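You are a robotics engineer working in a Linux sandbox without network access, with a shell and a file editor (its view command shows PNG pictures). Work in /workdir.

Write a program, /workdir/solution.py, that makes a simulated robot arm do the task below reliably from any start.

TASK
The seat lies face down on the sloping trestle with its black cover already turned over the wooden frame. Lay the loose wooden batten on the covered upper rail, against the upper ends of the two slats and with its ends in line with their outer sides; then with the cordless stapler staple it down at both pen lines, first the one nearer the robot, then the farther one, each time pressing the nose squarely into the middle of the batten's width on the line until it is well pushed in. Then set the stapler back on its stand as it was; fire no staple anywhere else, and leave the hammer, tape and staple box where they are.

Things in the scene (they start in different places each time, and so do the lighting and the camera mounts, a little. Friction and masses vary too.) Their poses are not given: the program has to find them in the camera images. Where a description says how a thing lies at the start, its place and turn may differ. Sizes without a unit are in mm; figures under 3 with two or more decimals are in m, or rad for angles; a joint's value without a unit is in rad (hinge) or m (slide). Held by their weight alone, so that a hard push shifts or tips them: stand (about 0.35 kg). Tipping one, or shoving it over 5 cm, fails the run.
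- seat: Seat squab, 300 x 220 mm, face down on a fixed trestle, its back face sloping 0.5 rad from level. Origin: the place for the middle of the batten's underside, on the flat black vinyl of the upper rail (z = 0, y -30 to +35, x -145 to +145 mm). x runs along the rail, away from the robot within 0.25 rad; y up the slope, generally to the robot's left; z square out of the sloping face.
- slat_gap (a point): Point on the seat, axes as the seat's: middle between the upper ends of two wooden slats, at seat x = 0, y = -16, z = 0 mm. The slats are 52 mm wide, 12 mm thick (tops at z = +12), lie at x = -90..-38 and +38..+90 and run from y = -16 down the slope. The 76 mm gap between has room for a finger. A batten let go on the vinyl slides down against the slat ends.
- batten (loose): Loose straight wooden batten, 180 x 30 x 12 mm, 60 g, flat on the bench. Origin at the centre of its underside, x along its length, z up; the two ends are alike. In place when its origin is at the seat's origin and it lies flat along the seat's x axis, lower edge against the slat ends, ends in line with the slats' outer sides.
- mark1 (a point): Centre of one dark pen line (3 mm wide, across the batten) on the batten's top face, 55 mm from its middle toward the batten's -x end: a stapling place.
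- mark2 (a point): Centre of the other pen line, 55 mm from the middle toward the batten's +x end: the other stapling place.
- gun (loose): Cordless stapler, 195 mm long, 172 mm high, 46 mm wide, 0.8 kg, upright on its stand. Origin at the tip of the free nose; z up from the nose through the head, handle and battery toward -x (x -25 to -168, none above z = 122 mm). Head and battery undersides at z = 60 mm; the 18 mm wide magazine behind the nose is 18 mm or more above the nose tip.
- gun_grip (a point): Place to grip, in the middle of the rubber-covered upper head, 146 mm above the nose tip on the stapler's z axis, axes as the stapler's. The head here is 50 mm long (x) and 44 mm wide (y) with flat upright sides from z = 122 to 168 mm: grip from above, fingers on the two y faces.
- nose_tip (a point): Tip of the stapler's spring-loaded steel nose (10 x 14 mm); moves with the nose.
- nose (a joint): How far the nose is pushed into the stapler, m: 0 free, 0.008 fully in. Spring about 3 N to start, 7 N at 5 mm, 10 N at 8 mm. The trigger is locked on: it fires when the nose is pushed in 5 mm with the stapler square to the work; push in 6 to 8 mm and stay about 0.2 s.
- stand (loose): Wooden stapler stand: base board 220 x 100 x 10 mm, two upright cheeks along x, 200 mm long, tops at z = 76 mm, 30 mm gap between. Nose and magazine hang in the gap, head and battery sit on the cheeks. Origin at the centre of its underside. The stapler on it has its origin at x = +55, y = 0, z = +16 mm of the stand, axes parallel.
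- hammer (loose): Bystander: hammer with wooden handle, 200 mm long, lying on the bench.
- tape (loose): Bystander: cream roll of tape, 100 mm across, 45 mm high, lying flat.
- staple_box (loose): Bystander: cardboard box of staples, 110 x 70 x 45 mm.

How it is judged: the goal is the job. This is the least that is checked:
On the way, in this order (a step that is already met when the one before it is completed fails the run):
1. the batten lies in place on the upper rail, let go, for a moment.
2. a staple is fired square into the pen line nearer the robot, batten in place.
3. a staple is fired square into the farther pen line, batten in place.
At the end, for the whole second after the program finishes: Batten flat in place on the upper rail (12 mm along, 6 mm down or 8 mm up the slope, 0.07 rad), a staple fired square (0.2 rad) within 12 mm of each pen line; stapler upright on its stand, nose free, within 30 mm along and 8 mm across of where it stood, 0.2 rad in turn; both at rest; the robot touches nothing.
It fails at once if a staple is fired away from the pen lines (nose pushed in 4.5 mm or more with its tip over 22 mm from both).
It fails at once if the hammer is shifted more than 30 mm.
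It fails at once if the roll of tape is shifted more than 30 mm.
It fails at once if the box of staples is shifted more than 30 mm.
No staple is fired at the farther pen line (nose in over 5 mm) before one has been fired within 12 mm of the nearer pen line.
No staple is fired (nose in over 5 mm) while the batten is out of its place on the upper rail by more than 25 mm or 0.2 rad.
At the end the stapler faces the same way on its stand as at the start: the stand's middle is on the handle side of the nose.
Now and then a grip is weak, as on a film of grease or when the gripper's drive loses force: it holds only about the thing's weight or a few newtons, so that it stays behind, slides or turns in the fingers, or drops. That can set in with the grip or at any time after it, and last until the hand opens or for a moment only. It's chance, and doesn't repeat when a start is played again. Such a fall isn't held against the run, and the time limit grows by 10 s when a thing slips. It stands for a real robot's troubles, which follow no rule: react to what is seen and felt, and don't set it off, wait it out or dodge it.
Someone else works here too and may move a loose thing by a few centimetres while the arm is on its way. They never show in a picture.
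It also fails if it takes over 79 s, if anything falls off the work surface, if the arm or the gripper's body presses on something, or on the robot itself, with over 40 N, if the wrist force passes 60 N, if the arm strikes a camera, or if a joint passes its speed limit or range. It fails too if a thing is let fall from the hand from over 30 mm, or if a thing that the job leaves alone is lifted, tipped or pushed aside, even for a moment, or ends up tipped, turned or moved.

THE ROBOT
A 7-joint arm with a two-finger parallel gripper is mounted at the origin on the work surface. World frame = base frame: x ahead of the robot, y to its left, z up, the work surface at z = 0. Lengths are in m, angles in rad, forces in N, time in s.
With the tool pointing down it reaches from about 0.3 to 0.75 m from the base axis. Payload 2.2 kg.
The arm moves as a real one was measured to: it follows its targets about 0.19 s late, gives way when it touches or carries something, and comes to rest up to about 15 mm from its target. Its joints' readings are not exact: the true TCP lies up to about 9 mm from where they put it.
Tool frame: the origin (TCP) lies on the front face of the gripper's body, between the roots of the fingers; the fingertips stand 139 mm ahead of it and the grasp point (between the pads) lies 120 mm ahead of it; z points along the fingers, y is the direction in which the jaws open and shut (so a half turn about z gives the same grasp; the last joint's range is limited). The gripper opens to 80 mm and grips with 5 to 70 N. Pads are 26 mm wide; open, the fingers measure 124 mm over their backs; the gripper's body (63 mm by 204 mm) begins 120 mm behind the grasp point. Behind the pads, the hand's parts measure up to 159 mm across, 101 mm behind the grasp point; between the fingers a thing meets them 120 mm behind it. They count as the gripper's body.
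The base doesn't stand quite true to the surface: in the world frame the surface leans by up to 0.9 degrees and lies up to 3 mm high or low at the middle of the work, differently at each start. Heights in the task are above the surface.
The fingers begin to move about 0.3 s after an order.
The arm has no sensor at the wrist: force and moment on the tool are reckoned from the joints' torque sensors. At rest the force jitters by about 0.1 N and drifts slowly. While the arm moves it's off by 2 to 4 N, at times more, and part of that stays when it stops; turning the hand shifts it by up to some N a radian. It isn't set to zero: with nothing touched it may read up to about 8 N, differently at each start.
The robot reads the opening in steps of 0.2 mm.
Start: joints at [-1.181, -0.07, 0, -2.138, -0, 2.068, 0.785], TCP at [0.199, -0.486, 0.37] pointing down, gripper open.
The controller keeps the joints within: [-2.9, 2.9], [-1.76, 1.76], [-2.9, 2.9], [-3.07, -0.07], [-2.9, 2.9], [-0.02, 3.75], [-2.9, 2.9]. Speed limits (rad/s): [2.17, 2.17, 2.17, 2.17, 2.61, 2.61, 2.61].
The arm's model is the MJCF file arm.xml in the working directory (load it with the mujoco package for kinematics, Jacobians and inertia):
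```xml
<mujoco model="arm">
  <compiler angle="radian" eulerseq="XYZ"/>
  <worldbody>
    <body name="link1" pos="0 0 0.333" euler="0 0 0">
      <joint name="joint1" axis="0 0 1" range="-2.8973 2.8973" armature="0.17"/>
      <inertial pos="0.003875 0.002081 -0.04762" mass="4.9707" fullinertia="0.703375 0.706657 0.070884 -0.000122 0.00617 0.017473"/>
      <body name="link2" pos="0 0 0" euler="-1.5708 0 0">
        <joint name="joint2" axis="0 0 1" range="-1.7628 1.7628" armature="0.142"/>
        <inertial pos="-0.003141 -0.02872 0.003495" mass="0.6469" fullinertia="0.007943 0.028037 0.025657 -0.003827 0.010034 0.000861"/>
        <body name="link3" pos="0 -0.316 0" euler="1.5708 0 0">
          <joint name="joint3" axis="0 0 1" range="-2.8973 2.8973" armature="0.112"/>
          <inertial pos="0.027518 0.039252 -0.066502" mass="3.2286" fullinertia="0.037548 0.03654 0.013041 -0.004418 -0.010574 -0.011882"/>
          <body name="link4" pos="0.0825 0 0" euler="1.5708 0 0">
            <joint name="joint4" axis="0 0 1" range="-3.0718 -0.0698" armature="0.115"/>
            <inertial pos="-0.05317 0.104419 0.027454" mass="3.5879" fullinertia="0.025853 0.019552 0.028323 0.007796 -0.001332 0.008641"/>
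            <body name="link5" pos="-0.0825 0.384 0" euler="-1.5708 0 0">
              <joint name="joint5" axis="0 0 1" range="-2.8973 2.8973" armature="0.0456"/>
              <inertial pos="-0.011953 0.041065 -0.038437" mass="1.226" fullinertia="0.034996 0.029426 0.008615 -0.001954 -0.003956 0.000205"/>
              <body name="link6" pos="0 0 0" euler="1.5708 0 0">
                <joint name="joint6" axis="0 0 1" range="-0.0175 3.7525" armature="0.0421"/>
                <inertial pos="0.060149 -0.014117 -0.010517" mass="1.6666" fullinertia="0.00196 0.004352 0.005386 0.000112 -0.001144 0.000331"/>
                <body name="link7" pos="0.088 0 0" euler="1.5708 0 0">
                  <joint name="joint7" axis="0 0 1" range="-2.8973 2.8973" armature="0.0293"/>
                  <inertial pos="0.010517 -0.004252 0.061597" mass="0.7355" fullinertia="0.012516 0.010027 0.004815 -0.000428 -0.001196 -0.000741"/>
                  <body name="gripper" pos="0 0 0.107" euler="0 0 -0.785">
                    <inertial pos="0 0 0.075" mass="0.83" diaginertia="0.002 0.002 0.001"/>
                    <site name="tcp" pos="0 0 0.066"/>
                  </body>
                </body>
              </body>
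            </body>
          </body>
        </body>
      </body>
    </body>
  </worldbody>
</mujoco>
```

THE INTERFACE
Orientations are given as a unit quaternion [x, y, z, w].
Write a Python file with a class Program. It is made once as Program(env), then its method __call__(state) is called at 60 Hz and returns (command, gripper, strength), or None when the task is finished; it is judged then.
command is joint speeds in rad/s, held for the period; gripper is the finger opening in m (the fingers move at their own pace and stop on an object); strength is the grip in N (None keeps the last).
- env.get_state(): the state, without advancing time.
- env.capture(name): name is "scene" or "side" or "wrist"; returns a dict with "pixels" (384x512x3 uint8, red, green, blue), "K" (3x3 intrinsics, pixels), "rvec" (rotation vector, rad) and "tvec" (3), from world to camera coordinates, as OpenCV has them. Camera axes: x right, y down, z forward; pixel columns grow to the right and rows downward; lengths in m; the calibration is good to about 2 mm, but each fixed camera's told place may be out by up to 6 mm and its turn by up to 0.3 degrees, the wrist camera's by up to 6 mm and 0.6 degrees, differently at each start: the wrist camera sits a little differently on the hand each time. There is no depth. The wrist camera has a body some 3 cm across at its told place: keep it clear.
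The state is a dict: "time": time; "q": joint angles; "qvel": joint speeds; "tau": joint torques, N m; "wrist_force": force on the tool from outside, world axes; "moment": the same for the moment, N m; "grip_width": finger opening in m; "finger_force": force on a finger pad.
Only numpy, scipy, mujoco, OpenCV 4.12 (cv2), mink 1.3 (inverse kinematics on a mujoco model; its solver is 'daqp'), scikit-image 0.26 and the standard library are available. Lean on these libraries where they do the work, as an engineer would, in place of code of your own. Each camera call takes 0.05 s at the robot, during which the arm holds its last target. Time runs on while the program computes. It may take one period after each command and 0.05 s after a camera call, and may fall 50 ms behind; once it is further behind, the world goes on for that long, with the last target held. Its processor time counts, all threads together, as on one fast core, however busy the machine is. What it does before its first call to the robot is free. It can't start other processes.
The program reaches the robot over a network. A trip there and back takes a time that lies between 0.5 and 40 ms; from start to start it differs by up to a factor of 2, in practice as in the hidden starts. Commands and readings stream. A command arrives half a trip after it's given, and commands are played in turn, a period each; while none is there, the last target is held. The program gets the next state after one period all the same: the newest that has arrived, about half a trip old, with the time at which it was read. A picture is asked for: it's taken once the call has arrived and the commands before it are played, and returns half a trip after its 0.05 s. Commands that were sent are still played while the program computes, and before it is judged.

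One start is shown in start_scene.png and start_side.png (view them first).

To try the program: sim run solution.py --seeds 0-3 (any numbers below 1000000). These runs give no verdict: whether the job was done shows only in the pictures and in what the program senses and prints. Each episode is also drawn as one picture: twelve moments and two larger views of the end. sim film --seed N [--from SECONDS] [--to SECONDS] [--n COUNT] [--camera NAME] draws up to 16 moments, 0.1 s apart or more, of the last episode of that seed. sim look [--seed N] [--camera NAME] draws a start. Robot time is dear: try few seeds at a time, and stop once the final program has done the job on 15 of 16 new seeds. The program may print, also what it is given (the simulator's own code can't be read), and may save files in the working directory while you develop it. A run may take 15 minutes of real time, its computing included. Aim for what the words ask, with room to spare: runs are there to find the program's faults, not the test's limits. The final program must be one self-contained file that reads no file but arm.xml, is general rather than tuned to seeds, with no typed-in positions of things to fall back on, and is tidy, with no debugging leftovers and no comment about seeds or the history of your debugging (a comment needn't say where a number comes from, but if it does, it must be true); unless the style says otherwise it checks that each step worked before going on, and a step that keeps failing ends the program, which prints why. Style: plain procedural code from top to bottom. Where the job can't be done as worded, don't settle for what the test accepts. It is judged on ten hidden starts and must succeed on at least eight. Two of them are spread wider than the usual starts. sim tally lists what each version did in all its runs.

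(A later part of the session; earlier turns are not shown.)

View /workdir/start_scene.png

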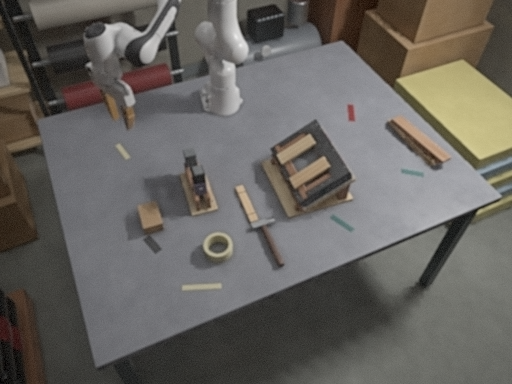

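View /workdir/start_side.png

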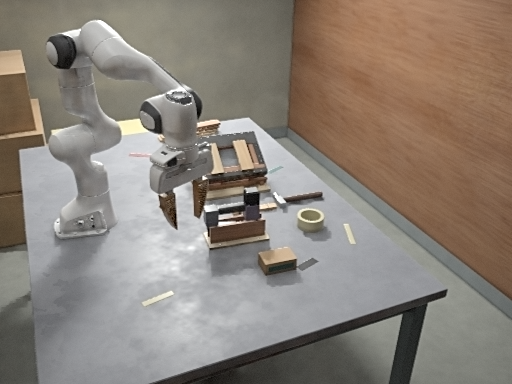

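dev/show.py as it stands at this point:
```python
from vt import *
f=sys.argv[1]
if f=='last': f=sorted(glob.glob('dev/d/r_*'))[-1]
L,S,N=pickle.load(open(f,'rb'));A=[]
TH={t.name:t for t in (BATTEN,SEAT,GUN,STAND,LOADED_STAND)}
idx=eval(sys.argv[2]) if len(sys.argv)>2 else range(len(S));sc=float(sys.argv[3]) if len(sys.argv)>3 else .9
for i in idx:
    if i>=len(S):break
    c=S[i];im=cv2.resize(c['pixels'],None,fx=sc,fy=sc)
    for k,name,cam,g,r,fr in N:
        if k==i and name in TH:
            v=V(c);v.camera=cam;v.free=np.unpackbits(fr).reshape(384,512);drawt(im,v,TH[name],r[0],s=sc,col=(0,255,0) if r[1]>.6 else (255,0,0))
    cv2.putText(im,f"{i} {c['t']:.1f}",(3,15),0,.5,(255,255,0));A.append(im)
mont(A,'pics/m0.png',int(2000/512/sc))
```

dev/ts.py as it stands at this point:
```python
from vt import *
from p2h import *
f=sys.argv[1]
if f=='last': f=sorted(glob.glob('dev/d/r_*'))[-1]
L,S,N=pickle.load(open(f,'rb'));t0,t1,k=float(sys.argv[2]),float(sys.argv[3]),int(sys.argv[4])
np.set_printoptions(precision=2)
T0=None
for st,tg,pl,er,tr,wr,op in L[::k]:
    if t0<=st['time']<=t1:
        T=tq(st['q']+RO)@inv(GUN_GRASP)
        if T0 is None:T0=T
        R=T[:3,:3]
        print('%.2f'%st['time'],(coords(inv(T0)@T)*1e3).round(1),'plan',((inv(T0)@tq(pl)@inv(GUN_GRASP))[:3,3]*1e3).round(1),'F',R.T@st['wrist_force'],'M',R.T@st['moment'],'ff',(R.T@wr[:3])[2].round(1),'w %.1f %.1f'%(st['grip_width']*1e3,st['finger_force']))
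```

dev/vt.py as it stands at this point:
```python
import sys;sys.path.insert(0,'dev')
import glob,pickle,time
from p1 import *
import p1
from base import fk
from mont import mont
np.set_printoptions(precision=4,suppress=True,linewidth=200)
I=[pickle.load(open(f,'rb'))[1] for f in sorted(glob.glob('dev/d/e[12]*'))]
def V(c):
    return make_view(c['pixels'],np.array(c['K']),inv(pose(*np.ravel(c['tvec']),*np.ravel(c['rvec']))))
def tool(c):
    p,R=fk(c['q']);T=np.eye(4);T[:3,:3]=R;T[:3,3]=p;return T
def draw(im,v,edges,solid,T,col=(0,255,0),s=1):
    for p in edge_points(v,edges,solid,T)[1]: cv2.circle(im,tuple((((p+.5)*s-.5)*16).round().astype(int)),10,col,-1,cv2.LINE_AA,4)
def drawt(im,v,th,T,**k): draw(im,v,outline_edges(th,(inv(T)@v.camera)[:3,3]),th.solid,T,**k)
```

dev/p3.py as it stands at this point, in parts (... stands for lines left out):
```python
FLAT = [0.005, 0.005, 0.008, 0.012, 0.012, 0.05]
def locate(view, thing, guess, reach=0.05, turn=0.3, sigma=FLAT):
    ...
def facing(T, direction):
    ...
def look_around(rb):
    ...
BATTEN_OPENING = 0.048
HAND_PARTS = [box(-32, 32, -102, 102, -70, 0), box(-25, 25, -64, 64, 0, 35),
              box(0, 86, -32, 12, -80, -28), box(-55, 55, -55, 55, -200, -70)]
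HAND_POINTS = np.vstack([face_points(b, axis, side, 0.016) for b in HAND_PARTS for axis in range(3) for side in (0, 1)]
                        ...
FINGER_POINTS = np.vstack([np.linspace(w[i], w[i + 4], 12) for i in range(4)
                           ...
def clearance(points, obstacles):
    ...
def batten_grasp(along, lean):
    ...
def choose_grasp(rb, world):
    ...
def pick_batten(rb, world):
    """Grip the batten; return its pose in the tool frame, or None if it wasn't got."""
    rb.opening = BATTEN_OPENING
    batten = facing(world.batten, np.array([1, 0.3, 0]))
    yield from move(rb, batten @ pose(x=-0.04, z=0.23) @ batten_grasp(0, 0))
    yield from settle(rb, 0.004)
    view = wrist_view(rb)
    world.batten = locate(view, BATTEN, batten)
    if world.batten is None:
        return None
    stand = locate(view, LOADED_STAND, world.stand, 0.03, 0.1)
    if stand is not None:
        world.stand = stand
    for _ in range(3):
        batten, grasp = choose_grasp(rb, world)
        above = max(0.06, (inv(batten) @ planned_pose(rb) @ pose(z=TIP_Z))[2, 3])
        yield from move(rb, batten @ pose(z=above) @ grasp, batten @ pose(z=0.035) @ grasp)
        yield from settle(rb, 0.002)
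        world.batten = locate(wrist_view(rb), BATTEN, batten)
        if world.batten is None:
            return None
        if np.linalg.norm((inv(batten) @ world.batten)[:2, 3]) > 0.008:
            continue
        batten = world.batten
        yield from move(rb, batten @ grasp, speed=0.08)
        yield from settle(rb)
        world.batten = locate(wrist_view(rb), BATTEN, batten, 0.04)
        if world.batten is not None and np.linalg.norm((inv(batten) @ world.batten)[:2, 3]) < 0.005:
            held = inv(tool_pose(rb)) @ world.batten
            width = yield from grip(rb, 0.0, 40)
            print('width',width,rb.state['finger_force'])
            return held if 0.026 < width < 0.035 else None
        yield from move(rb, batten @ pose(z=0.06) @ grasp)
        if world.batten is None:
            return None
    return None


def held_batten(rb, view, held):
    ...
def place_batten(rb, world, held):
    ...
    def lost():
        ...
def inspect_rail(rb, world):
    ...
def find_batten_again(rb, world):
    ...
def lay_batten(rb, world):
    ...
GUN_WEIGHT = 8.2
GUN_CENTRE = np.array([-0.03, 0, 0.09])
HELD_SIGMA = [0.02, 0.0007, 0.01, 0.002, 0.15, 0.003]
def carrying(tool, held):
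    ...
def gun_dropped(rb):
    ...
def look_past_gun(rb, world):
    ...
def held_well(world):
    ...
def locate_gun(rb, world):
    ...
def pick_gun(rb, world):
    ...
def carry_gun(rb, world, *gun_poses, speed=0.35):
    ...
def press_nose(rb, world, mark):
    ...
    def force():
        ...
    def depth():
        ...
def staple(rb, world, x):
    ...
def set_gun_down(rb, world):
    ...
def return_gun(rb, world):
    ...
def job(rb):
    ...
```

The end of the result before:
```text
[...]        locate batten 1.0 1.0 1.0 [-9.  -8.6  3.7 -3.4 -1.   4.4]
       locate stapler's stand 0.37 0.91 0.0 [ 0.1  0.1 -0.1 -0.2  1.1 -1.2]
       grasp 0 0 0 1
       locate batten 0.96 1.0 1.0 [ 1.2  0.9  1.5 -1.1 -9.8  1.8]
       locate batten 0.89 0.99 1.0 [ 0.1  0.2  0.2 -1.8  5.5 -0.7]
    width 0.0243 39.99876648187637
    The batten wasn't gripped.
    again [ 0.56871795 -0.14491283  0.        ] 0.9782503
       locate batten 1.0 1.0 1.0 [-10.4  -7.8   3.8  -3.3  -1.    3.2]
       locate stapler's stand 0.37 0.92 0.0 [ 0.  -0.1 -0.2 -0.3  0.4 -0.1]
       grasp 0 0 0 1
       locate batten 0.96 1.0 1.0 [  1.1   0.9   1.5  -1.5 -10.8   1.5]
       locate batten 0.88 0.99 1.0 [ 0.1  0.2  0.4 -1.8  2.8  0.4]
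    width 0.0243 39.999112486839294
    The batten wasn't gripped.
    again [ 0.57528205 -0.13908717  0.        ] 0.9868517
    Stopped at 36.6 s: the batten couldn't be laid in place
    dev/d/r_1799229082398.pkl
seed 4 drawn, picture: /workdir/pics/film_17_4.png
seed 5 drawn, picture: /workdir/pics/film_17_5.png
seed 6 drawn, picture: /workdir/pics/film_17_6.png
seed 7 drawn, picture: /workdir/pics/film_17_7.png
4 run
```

```bash
cd /workdir; python dev/show.py dev/d/r_1799229082398.pkl "range(2,12)"; python dev/ts.py dev/d/r_1799229082398.pkl 4.4 7.4 6; python dev/ts.py dev/d/r_1799229082398.pkl 13 16 6
```

View /workdir/pics/m0.png

```text
4.49 [-0. -0.  0. -0. -0.  0.] plan [-0.2  0.7 -0.2] F [-4.29  1.87 -0.05] M [0.31 0.53 0.27] ff 0.0 w 48.1 0.0
4.66 [ 0.6  0.   0.2 -0.4  0.8  1.2] plan [-0.2  0.7 -0.2] F [-3.27  3.05  0.81] M [0.43 0.41 0.31] ff 0.0 w 48.1 0.0
4.76 [-0.8  0.9  0.   0.1  1.5 -1. ] plan [-0.1  0.7 -1.9] F [-4.01  3.38  1.39] M [0.47 0.48 0.32] ff 0.0 w 48.1 0.0
4.86 [-1.2  1.8 -1.4  1.6  0.6 -2.3] plan [ 0.2  0.7 -8.1] F [-3.54  3.18  3.14] M [0.49 0.41 0.29] ff 0.0 w 48.1 0.0
4.96 [ 0.5  1.6 -7.4  1.2 -3.5 -2.4] plan [  0.9   0.8 -17.7] F [-5.02  3.55  2.89] M [0.52 0.59 0.39] ff 0.0 w 48.1 0.0
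5.06 [  1.8   0.9 -16.9  -0.1  -6.7  -0.7] plan [  1.7   1.1 -27. ] F [-4.96  4.12  2.33] M [0.58 0.6  0.42] ff 0.0 w 48.1 0.0
5.16 [  2.4   0.8 -26.3  -0.8  -8.6   1. ] plan [  2.2   1.3 -32.7] F [-3.58  4.2   1.12] M [0.58 0.45 0.37] ff 0.0 w 48.1 0.0
5.26 [  2.6   0.9 -32.   -1.3 -10.2   0.9] plan [  2.3   1.4 -33.9] F [-4.67  4.96  1.09] M [0.68 0.6  0.46] ff 0.0 w 48.1 0.0
5.36 [  2.4   1.2 -33.5  -1.4 -10.7  -0. ] plan [  2.3   1.4 -33.9] F [-4.72  4.99  1.35] M [0.65 0.61 0.44] ff 0.0 w 48.1 0.0
5.52 [  2.3   1.2 -33.5  -1.4 -10.7  -0.2] plan [  2.3   1.4 -33.9] F [-4.27  4.44  1.11] M [0.59 0.56 0.43] ff 0.0 w 48.1 0.0
5.62 [  2.3   1.2 -33.5  -1.4 -10.7  -0.2] plan [  2.3   1.4 -33.9] F [-4.19  4.66  1.06] M [0.61 0.56 0.41] ff 0.0 w 48.1 0.0
5.72 [  2.3   1.2 -33.5  -1.4 -10.7  -0.1] plan [  2.3   1.4 -33.9] F [-4.39  4.34  1.22] M [0.57 0.59 0.42] ff 0.0 w 48.1 0.0
5.82 [  2.3   1.2 -33.5  -1.4 -10.7   0.1] plan [  2.3   1.4 -33.9] F [-4.23  4.33  1.21] M [0.56 0.55 0.4 ] ff 0.0 w 46.4 0.0
5.92 [  2.3   1.2 -33.5  -1.4 -10.7   0.2] plan [  2.3   1.4 -33.9] F [-3.89  4.28  1.21] M [0.57 0.52 0.39] ff 0.0 w 37.9 0.0
6.02 [  2.4   1.2 -33.5  -1.4 -10.7   0.2] plan [  2.3   1.4 -33.9] F [-4.09  4.31  1.47] M [0.55 0.53 0.38] ff 0.0 w 28.2 8.7
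6.12 [  2.4   1.2 -33.5  -1.4 -10.7   0.2] plan [  2.3   1.4 -33.9] F [-4.35  4.39  1.74] M [0.56 0.56 0.4 ] ff 0.0 w 27.2 40.0
6.22 [  2.4   1.2 -33.5  -1.4 -10.7   0.2] plan [  2.3   1.4 -33.9] F [-4.05  4.33  1.49] M [0.57 0.55 0.39] ff 0.0 w 27.2 12.4
6.32 [  2.4   1.2 -33.5  -1.4 -10.7   0.2] plan [  2.4   1.4 -29.8] F [-4.05  4.4   1.68] M [0.59 0.54 0.4 ] ff 0.0 w 29.4 2.5
6.42 [  1.    0.  -29.6  -4.4  -7.5   2.6] plan [ 2.4  1.3 -7.6] F [-4.78  4.26 -2.49] M [0.55 0.67 0.41] ff 0.0 w 28.9 2.3
6.52 [-0.5 -1.1 -8.1 -7.4 -4.9  3.6] plan [ 2.4  1.2 11.7] F [-5.06  3.69 -3.94] M [0.4  0.76 0.4 ] ff 0.0 w 12.6 0.0
6.62 [ -4.2  -1.9  31.4 -10.5   2.8   2.7] plan [ 2.5  1.2 20.5] F [-4.88  3.41  5.95] M [0.54 0.63 0.36] ff 0.0 w 1.7 0.0
6.72 [ -6.5  -3.4  56.3 -17.7  14.2   1.3] plan [ 2.5  1.1 49.6] F [-4.5   3.57 -1.16] M [0.31 0.77 0.37] ff 0.0 w 0.5 0.0
6.82 [ -1.4   0.1  71.8 -12.2   7.8   3.1] plan [ 2.5  1.  97.2] F [-4.63  2.6  -2.53] M [0.32 0.65 0.35] ff 0.0 w 1.2 0.0
6.92 [ 2.4  4.  99.8 -1.7 -4.2  3.3] plan [  2.6   0.8 152. ] F [-4.87  5.01 -3.81] M [0.55 0.75 0.46] ff 0.0 w 9.0 0.0
7.02 [  1.9   4.  142.6   5.8 -14.3   2.1] plan [  2.7   0.7 200.1] F [-4.64  4.54 -1.66] M [0.47 0.77 0.44] ff 0.0 w 18.7 0.0
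7.12 [  0.3   2.1 186.9   8.6 -19.8   0.7] plan [  3.4   1.4 230.1] F [-5.09  3.08  1.94] M [0.34 0.74 0.37] ff 0.0 w 28.7 0.0
7.22 [  0.4   1.  218.6   7.  -19.5  -4.5] plan [  5.6   3.5 239.7] F [-4.34  2.71  2.4 ] M [0.29 0.66 0.34] ff 0.0 w 38.6 0.0
7.32 [  3.2   1.8 233.9   1.2 -14.3 -23.1] plan [  9.7   7.6 240.6] F [-4.21  2.64  0.32] M [0.28 0.69 0.34] ff 0.0 w 46.4 0.0
13.09 [-0.  0.  0.  0. -0.  0.] plan [  0.8   0.4 -45.8] F [-3.78  5.78  5.84] M [0.77 0.41 0.45] ff 0.0 w 48.1 0.0
13.19 [  0.1  -1.  -48.   -0.3   0.3   0.5] plan [  0.6   0.4 -97.5] F [-5.69  4.01  1.86] M [0.55 0.7  0.45] ff 0.0 w 48.1 0.0
13.29 [ -0.5  -1.7 -99.7  -0.2   1.    0.6] plan [   0.5    0.4 -136.6] F [-4.25  2.65  0.11] M [0.46 0.48 0.32] ff 0.0 w 48.1 0.0
13.39 [  -1.    -1.8 -138.    -0.6    2.2    0.9] plan [   0.5    0.4 -153.6] F [-4.96  4.73 -2.24] M [0.62 0.6  0.44] ff 0.0 w 48.1 0.0
13.49 [  -0.6   -1.2 -153.7   -1.3    3.3    1.4] plan [   0.5    0.4 -155.1] F [-4.52  2.83 -0.23] M [0.45 0.53 0.35] ff 0.0 w 48.1 0.0
13.59 [   0.    -0.3 -154.6   -1.1    3.2    1.6] plan [   0.5    0.4 -155.1] F [-5.36  3.45  1.67] M [0.5  0.64 0.43] ff 0.0 w 48.1 0.0
13.76 [   0.1   -0.2 -154.5   -1.     3.2    1.6] plan [   0.5    0.4 -156.1] F [-5.3   3.63  1.64] M [0.51 0.64 0.4 ] ff 0.0 w 48.1 0.0
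13.86 [   0.4    0.3 -155.5    0.1    2.5    1.6] plan [   0.9    0.4 -161.6] F [-5.06  3.44  2.65] M [0.49 0.59 0.39] ff 0.0 w 48.1 0.0
13.96 [   0.7    0.8 -160.6    1.2    0.9    1. ] plan [   1.5    0.5 -170.8] F [-4.53  3.92  1.45] M [0.5  0.6  0.39] ff 0.0 w 48.1 0.0
14.06 [   0.7    0.9 -169.9    0.8   -0.7    0.8] plan [   2.3    0.7 -180.5] F [-4.5   3.15  0.87] M [0.42 0.59 0.35] ff 0.0 w 48.1 0.0
14.16 [   1.1    1.  -179.8    0.    -3.     2. ] plan [   2.8    1.  -187. ] F [-5.58  5.47  1.3 ] M [0.7  0.69 0.52] ff 0.0 w 48.1 0.0
14.26 [   1.9    1.3 -186.5   -0.6   -5.5    2.8] plan [   3.     1.1 -188.8] F [-5.04  5.83  1.85] M [0.78 0.58 0.5 ] ff 0.0 w 48.1 0.0
14.36 [   2.4    1.6 -188.5   -0.4   -6.9    3. ] plan [   3.     1.1 -188.8] F [-5.54  4.85  1.95] M [0.69 0.62 0.48] ff 0.0 w 48.1 0.0
14.53 [   2.4    1.6 -188.6   -0.3   -7.     2.9] plan [   3.     1.1 -188.8] F [-5.19  4.75  1.88] M [0.66 0.64 0.48] ff 0.0 w 48.1 0.0
14.62 [   2.4    1.6 -188.6   -0.3   -7.     2.9] plan [   3.     1.1 -188.8] F [-5.35  4.8   1.73] M [0.67 0.67 0.48] ff 0.0 w 48.1 0.0
14.72 [   2.4    1.6 -188.6   -0.4   -7.1    2.9] plan [   3.     1.1 -188.8] F [-5.54  4.84  1.66] M [0.62 0.7  0.49] ff 0.0 w 48.1 0.0
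14.82 [   2.5    1.6 -188.6   -0.4   -7.2    2.6] plan [   3.     1.1 -188.8] F [-5.88  4.84  1.84] M [0.64 0.71 0.49] ff 0.0 w 47.4 0.0
14.93 [   2.5    1.5 -188.6   -0.4   -7.3    2.6] plan [   3.     1.1 -188.8] F [-5.79  4.81  1.37] M [0.63 0.75 0.51] ff 0.0 w 39.6 0.0
15.03 [   2.5    1.5 -188.6   -0.5   -7.3    2.6] plan [   3.     1.1 -188.8] F [-6.31  4.56  1.89] M [0.73 0.85 0.5 ] ff 0.0 w 29.9 0.7
15.12 [   2.5    1.5 -188.6   -0.5   -7.3    2.7] plan [   3.     1.1 -188.8] F [-5.74  4.31  1.46] M [0.57 0.73 0.48] ff 0.0 w 24.3 40.0
15.22 [   2.5    1.5 -188.6   -0.5   -7.3    2.7] plan [   3.     1.1 -188.8] F [-5.83  4.46  1.56] M [0.57 0.73 0.48] ff 0.0 w 24.3 40.0
15.32 [   2.5    1.5 -188.6   -0.5   -7.3    2.7] plan [   3.     1.1 -186.8] F [-6.04  4.24  1.62] M [0.59 0.76 0.49] ff 0.0 w 24.3 40.0
15.43 [   2.2    0.5 -186.9   -3.    -6.8    2.7] plan [   3.1    1.  -171.4] F [-3.98  4.77 -3.04] M [0.57 0.63 0.41] ff 0.0 w 24.3 40.0
15.53 [   1.6   -1.4 -172.4   -7.1   -5.9    3.1] plan [   3.2    0.9 -136.5] F [-4.07  5.05 -4.95] M [0.54 0.7  0.44] ff 0.0 w 24.3 40.0
15.62 [   1.8   -1.6 -138.4   -7.2   -6.7    3.1] plan [  3.4   0.7 -85.6] F [-5.86  3.55 -4.5 ] M [0.4  0.85 0.41] ff 0.0 w 28.4 5.1
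15.72 [  1.4  -2.3 -87.4  -6.5  -7.9   2.7] plan [  3.6   0.5 -28.1] F [-4.39  4.   -2.61] M [0.47 0.69 0.4 ] ff 0.0 w 37.4 0.0
15.82 [  1.2  -3.  -29.4  -5.   -9.9   2.5] plan [ 3.9  0.4 24.5] F [-5.34  4.23 -0.48] M [0.45 0.77 0.42] ff 0.0 w 45.9 0.0
15.93 [  1.9  -3.   22.9  -2.4 -11.7   2. ] plan [ 4.5  0.7 62.6] F [-4.29  4.5   1.35] M [0.47 0.7  0.41] ff 0.0 w 47.9 0.0
```

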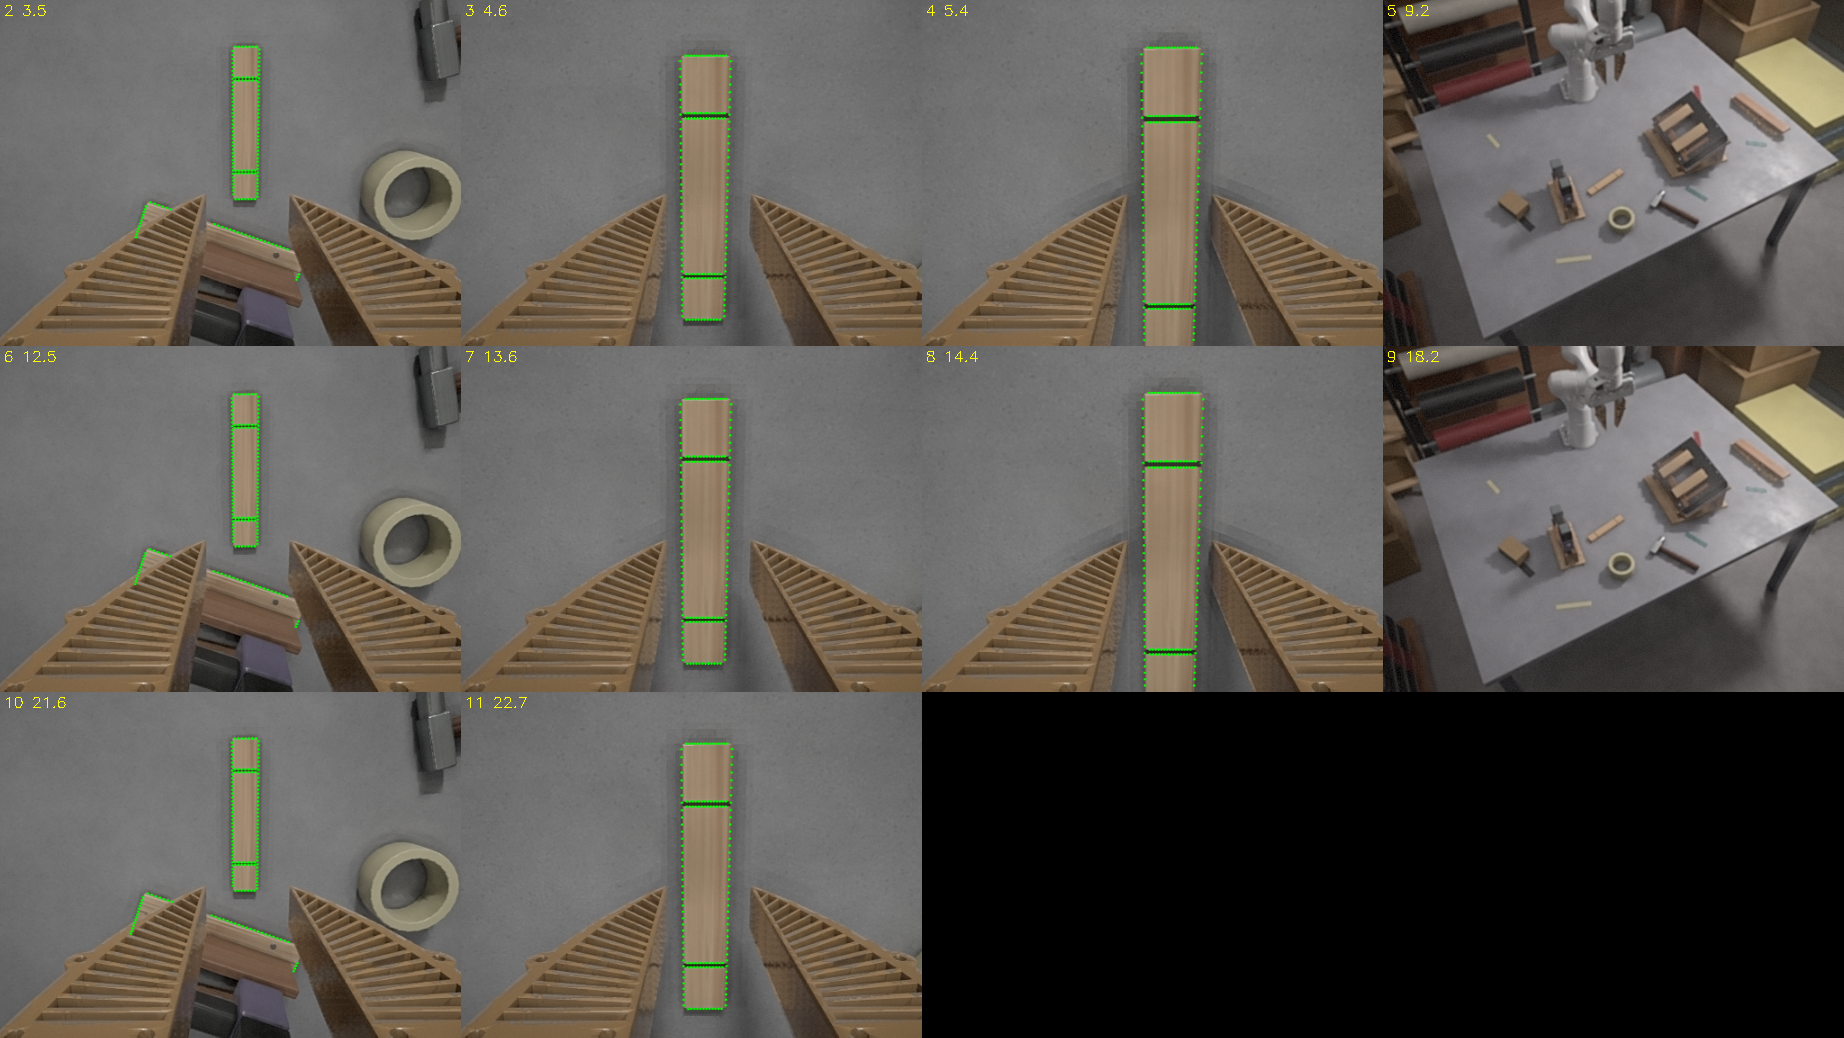

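```bash
cd /workdir; cat > dev/reach.py <<'E'
exec(open('dev/p1.py').read()+open('dev/p2.py').read()+open('dev/p3.py').read())
rb=make_robot(None);H=inv(GUN_GRASP)
def ok(T):
    q=solve_ik(rb,T,np.array([np.arctan2(T[1,3],T[0,3]),.3,0,-1.8,0,2.1,.8]));return '  -  ' if q is None else '%.2f'%q[3]
for x in (.45,.6,.64,.67,.7):
  for y in (.25,.35,.42):
    print(x,y,[[ok(pose(x,y,.17,rz=a)@pose(rx=.5)@P) for P in (pose(x=.055,z=.042)@GUN_GRASP,pose(x=.055,z=.02)@GUN_GRASP,pose(x=.055,z=.02,rx=.06,ry=-.04)@GUN_GRASP,pose(x=-.04,y=-.02,z=.17)@batten_grasp(0,0))] for a in (-.25,.25)])
for x in (.28,.32,.55,.6,.64):
  for y in (-.15,-.35,-.45):
    print(x,y,[ok(pose(x,y)@GUN_ON_STAND@P@GUN_GRASP) for P in (pose(),pose(z=.08),pose(x=-.06,z=.12),pose(z=.14))])
E
python dev/reach.py
```

```bash
cd /workdir; rm pics/look_*; for s in $(seq 100 159); do sim look --seed $s --camera scene; done | tail -1; cat > dev/dist.py <<'E'
from vt import *
import re
fs=sorted(glob.glob('pics/look_*'),key=lambda f:int(re.findall(r'\d+',f)[0]))
ref=I[0][0];v0=V(ref);g0=cv2.cvtColor(ref['pixels'],cv2.COLOR_RGB2GRAY);sift=cv2.SIFT_create(contrastThreshold=.01);k0,d0=sift.detectAndCompute(g0,None);A=[];O=[]
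for f in fs:
    im=cv2.imread(f)[...,::-1].copy();k,d=sift.detectAndCompute(cv2.cvtColor(im,cv2.COLOR_RGB2GRAY),None)
    m=[a for a,b in cv2.BFMatcher().knnMatch(d,d0,k=2) if a.distance<.8*b.distance]
    H,_=cv2.estimateAffinePartial2D(np.float32([k[a.queryIdx].pt for a in m]),np.float32([k0[a.trainIdx].pt for a in m]),ransacReprojThreshold=3)
    im=cv2.warpAffine(im,H,(512,384),borderMode=cv2.BORDER_REPLICATE);v=make_view(im,v0.K,v0.camera);o=[]
    for a in ((SEAT,(0.55, 0.3, SEAT_HEIGHT), 0.22, 0.25, 0.4),(LOADED_STAND, (0.48, -0.28, 0), 0.24, 0.26, 0.85),(BATTEN, (0.52, -0.08, 0), 0.24, 0.3, np.pi / 2)):
        T,s=survey(v,*a);o+=[T[0,3],T[1,3],heading(T),s];drawt(im,v,a[0],T)
    O.append(o);A.append(im[90:280,125:425])
O=np.array(O);print(O.min(0),O.mean(0),O.max(0),sep='\n');np.save('dev/layouts.npy',O);mont(A,'pics/m1.png',6,1)
E
python dev/dist.py
```

View /workdir/pics/m1.png

```text
0.45 0.25 [['-2.30', '-2.32', '-2.41', '-2.57'], ['-1.89', '-1.93', '-2.00', '-2.19']]
0.45 0.35 [['-2.27', '-2.28', '-2.38', '-2.54'], ['-1.84', '-1.88', '-1.96', '-2.18']]
0.45 0.42 [['-2.20', '-2.22', '-2.32', '-2.47'], ['-1.77', '-1.80', '-1.90', '-2.13']]
0.6 0.25 [['-1.78', '-1.81', '-1.92', '-2.14'], ['-1.14', '-1.22', '-1.33', '-1.65']]
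0.6 0.35 [['-1.75', '-1.76', '-1.89', '-2.11'], ['-1.06', '-1.13', '-1.28', '-1.63']]
0.6 0.42 [['-1.68', '-1.69', '-1.82', '-2.04'], ['-0.91', '-0.99', '-1.18', '-1.57']]
0.64 0.25 [['-1.61', '-1.64', '-1.76', '-2.01'], ['-0.70', '-0.85', '-1.05', '-1.45']]
0.64 0.35 [['-1.57', '-1.59', '-1.73', '-1.97'], ['  -  ', '-0.65', '-0.97', '-1.43']]
0.64 0.42 [['-1.50', '-1.51', '-1.66', '-1.91'], ['  -  ', '  -  ', '-0.80', '-1.36']]
0.67 0.25 [['-1.47', '-1.49', '-1.63', '-1.90'], ['  -  ', '  -  ', '-0.63', '-1.28']]
0.67 0.35 [['-1.42', '-1.44', '-1.59', '-1.86'], ['  -  ', '  -  ', '  -  ', '-1.25']]
0.67 0.42 [['-1.34', '-1.35', '-1.52', '-1.80'], ['  -  ', '  -  ', '  -  ', '-1.17']]
0.7 0.25 [['-1.29', '-1.32', '-1.48', '-1.78'], ['  -  ', '  -  ', '  -  ', '-1.06']]
0.7 0.35 [['-1.24', '-1.26', '-1.44', '-1.74'], ['  -  ', '  -  ', '  -  ', '-1.03']]
0.7 0.42 [['-1.14', '-1.15', '-1.36', '-1.67'], ['  -  ', '  -  ', '  -  ', '-0.91']]
0.28 -0.15 ['-2.75', '-2.63', '-2.67', '-2.50']
0.28 -0.35 ['-2.39', '-2.29', '-2.33', '-2.17']
0.28 -0.45 ['-2.12', '-2.02', '-2.07', '-1.91']
0.32 -0.15 ['-2.64', '-2.53', '-2.59', '-2.41']
0.32 -0.35 ['-2.30', '-2.19', '-2.26', '-2.08']
0.32 -0.45 ['-2.03', '-1.93', '-2.00', '-1.82']
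0.55 -0.15 ['-1.88', '-1.78', '-1.94', '-1.66']
0.55 -0.35 ['-1.52', '-1.40', '-1.59', '-1.25']
0.55 -0.45 ['-1.16', '-0.98', '-1.26', '-0.67']
0.6 -0.15 ['-1.66', '-1.55', '-1.75', '-1.42']
0.6 -0.35 ['-1.25', '-1.09', '-1.36', '-0.87']
0.6 -0.45 ['-0.62', '  -  ', '-0.92', '  -  ']
0.64 -0.15 ['-1.45', '-1.32', '-1.57', '-1.17']
0.64 -0.35 ['-0.92', '-0.53', '-1.12', '  -  ']
0.64 -0.45 ['  -  ', '  -  ', '  -  ', '  -  ']
```

```text
picture: /workdir/pics/look_70.png
[ 0.4066  0.118  -0.2124  0.6432  0.3282 -0.445  -0.2743  0.7119  0.4069 -0.232  -1.6008  0.8569]
[ 0.5442  0.2655 -0.0224  0.7823  0.4536 -0.3329 -0.0592  0.8083  0.5498 -0.1143 -0.0242  0.9552]
[ 0.6786  0.3633  0.214   0.9032  0.5987 -0.2044  0.1214  0.9027  0.6648  0.011   1.6308  0.9873]
```

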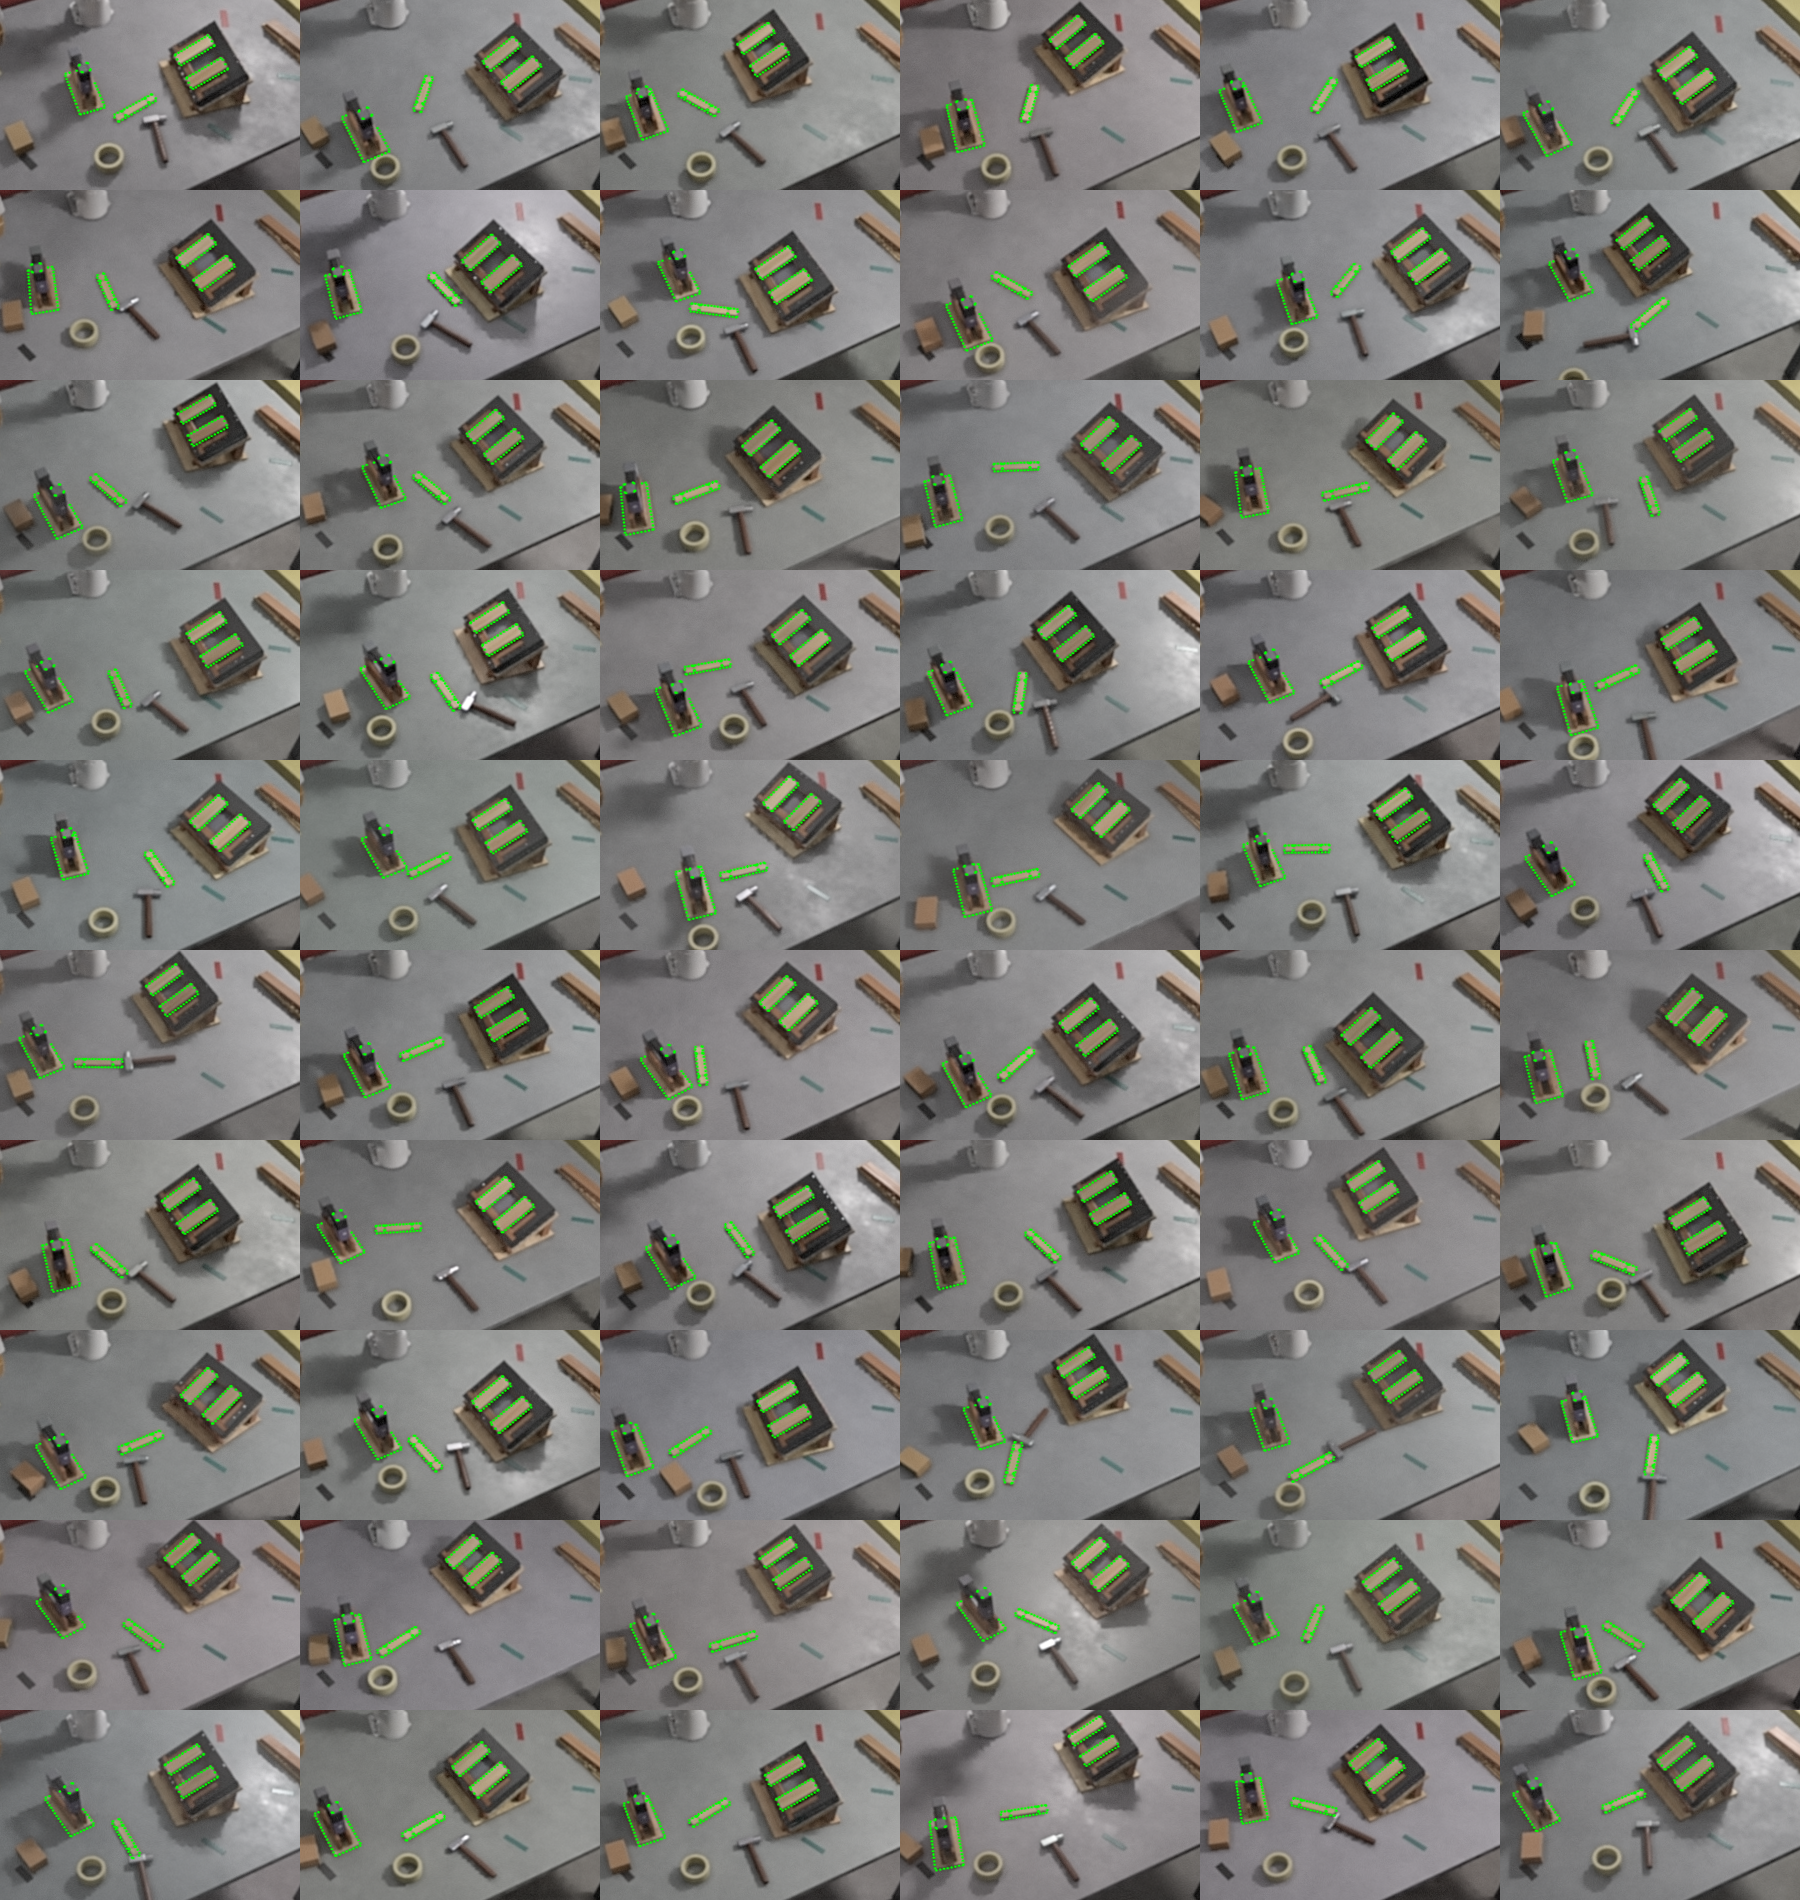

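```bash
cd /workdir; cat > dev/x1.py <<'E'

def job(rb):
    world = look_around(rb)
    yield from calibrate_wrist(rb)
    held=yield from pick_batten(rb, world)
    b=world.batten
    for k in range(2):
        yield from grip(rb,.048,20)
        rb.pressing=-b[:3,2]
        yield from ramp_wrench(rb,np.r_[0,0,-7,0,0,0],.7)
        yield from wait(rb,.3)
        print('touch',(inv(b)@tool_pose(rb)@pose(z=TIP_Z))[:3,3]*1e3)
        yield from ramp_wrench(rb,np.zeros(6),.2); rb.pressing=None
        yield from settle(rb)
        print((yield from grip(rb,0,40)))
    yield from grip(rb,.048,20)
    yield from move(rb,pose(z=.25)@planned_pose(rb))
    yield from pick_gun(rb,world)
    yield from move(rb,pose(z=.01)@planned_pose(rb))
    for f in (30,20,14,10,8,6,5):
        rb.strength=f
        yield from wait(rb,1.0); print(f,rb.state['finger_force'],rb.state['grip_width'])
        try: look_past_gun(rb,world)
        except Failed: pass
        if gun_dropped(rb): break
        yield from move(rb,pose(z=.015)@planned_pose(rb),speed=.05)
E
sed -i 's/0.026 < width < 0.035/0.02 < width < 0.035/' dev/p3.py
cat dev/p1.py dev/p2.py dev/p3.py dev/x1.py dev/prog.py dev/dbg.py > dev/run.py; sim run dev/run.py --seeds 7 | grep -v locate;python dev/show.py last "range(8,30)"
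```

View /workdir/pics/m0.png

```text
seed 7: ran (33.98 s, 0.72 s of it while the program computed)
  peaks (forces smoothed over 0.04 s; joint_speed as a share of its limit): {'wrist_N': 9.82, 'joint_speed': 0.58}
  printed:
       grasp 0 0 0 1
    width 0.027216 39.997298419475555
    touch [ 0.7142281   0.48106923 -2.57326834]
    0.027216
    touch [ 1.61078135  0.81028902 -2.43162918]
    0.027216
       on stand 0.99 [ 0.   0.1  0.9  0.3  0.  -6.7]
       on stand 0.91 [ 0.4  0.   0.5 -0.1 -1.   1.4]
       on stand 0.96 [ 0.4  0.   0.6 -0.1 -0.5 -3.8]
    width 0.041796 69.9718770731215
       gun 21.0 0.95 [ 0.3  0.7 -0.4  1.1  2.  -4.8]
    30 29.9945667386055 0.042525
       gun 22.3 0.96 [ 1.6  0.7 -0.2  1.1 -6.5 -4.6]
    20 19.99479442834854 0.043011
       gun 23.9 0.96 [ 1.8  0.7 -0.3  1.1 -7.5 -4.4]
    14 13.994924873113632 0.043254
       gun 25.5 0.96 [ 1.8  0.7 -0.4  1.2 -7.8 -4.1]
    10 9.994966685771942 0.043497
       gun 27.2 0.96 [ 1.9  0.7 -0.6  1.2 -9.7 -4. ]
    8 7.994965463876724 0.043497
       gun 28.8 0.96 [ 1.9  0.7 -0.7  1.2 -9.9 -3.8]
    6 5.999925434589386 0.04374
       gun 30.4 0.87 [  28.7    0.4    0.2   -0.5 -192.4    0.2]
    5 4.999839887022972 0.04374
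       gun 32.1 0.87 [  28.6    0.5    0.2   -0.4 -191.7    0.4]
    dev/d/r_1799229392838.pkl
seed 7 drawn, picture: /workdir/pics/film_18_7.png
1 run
```

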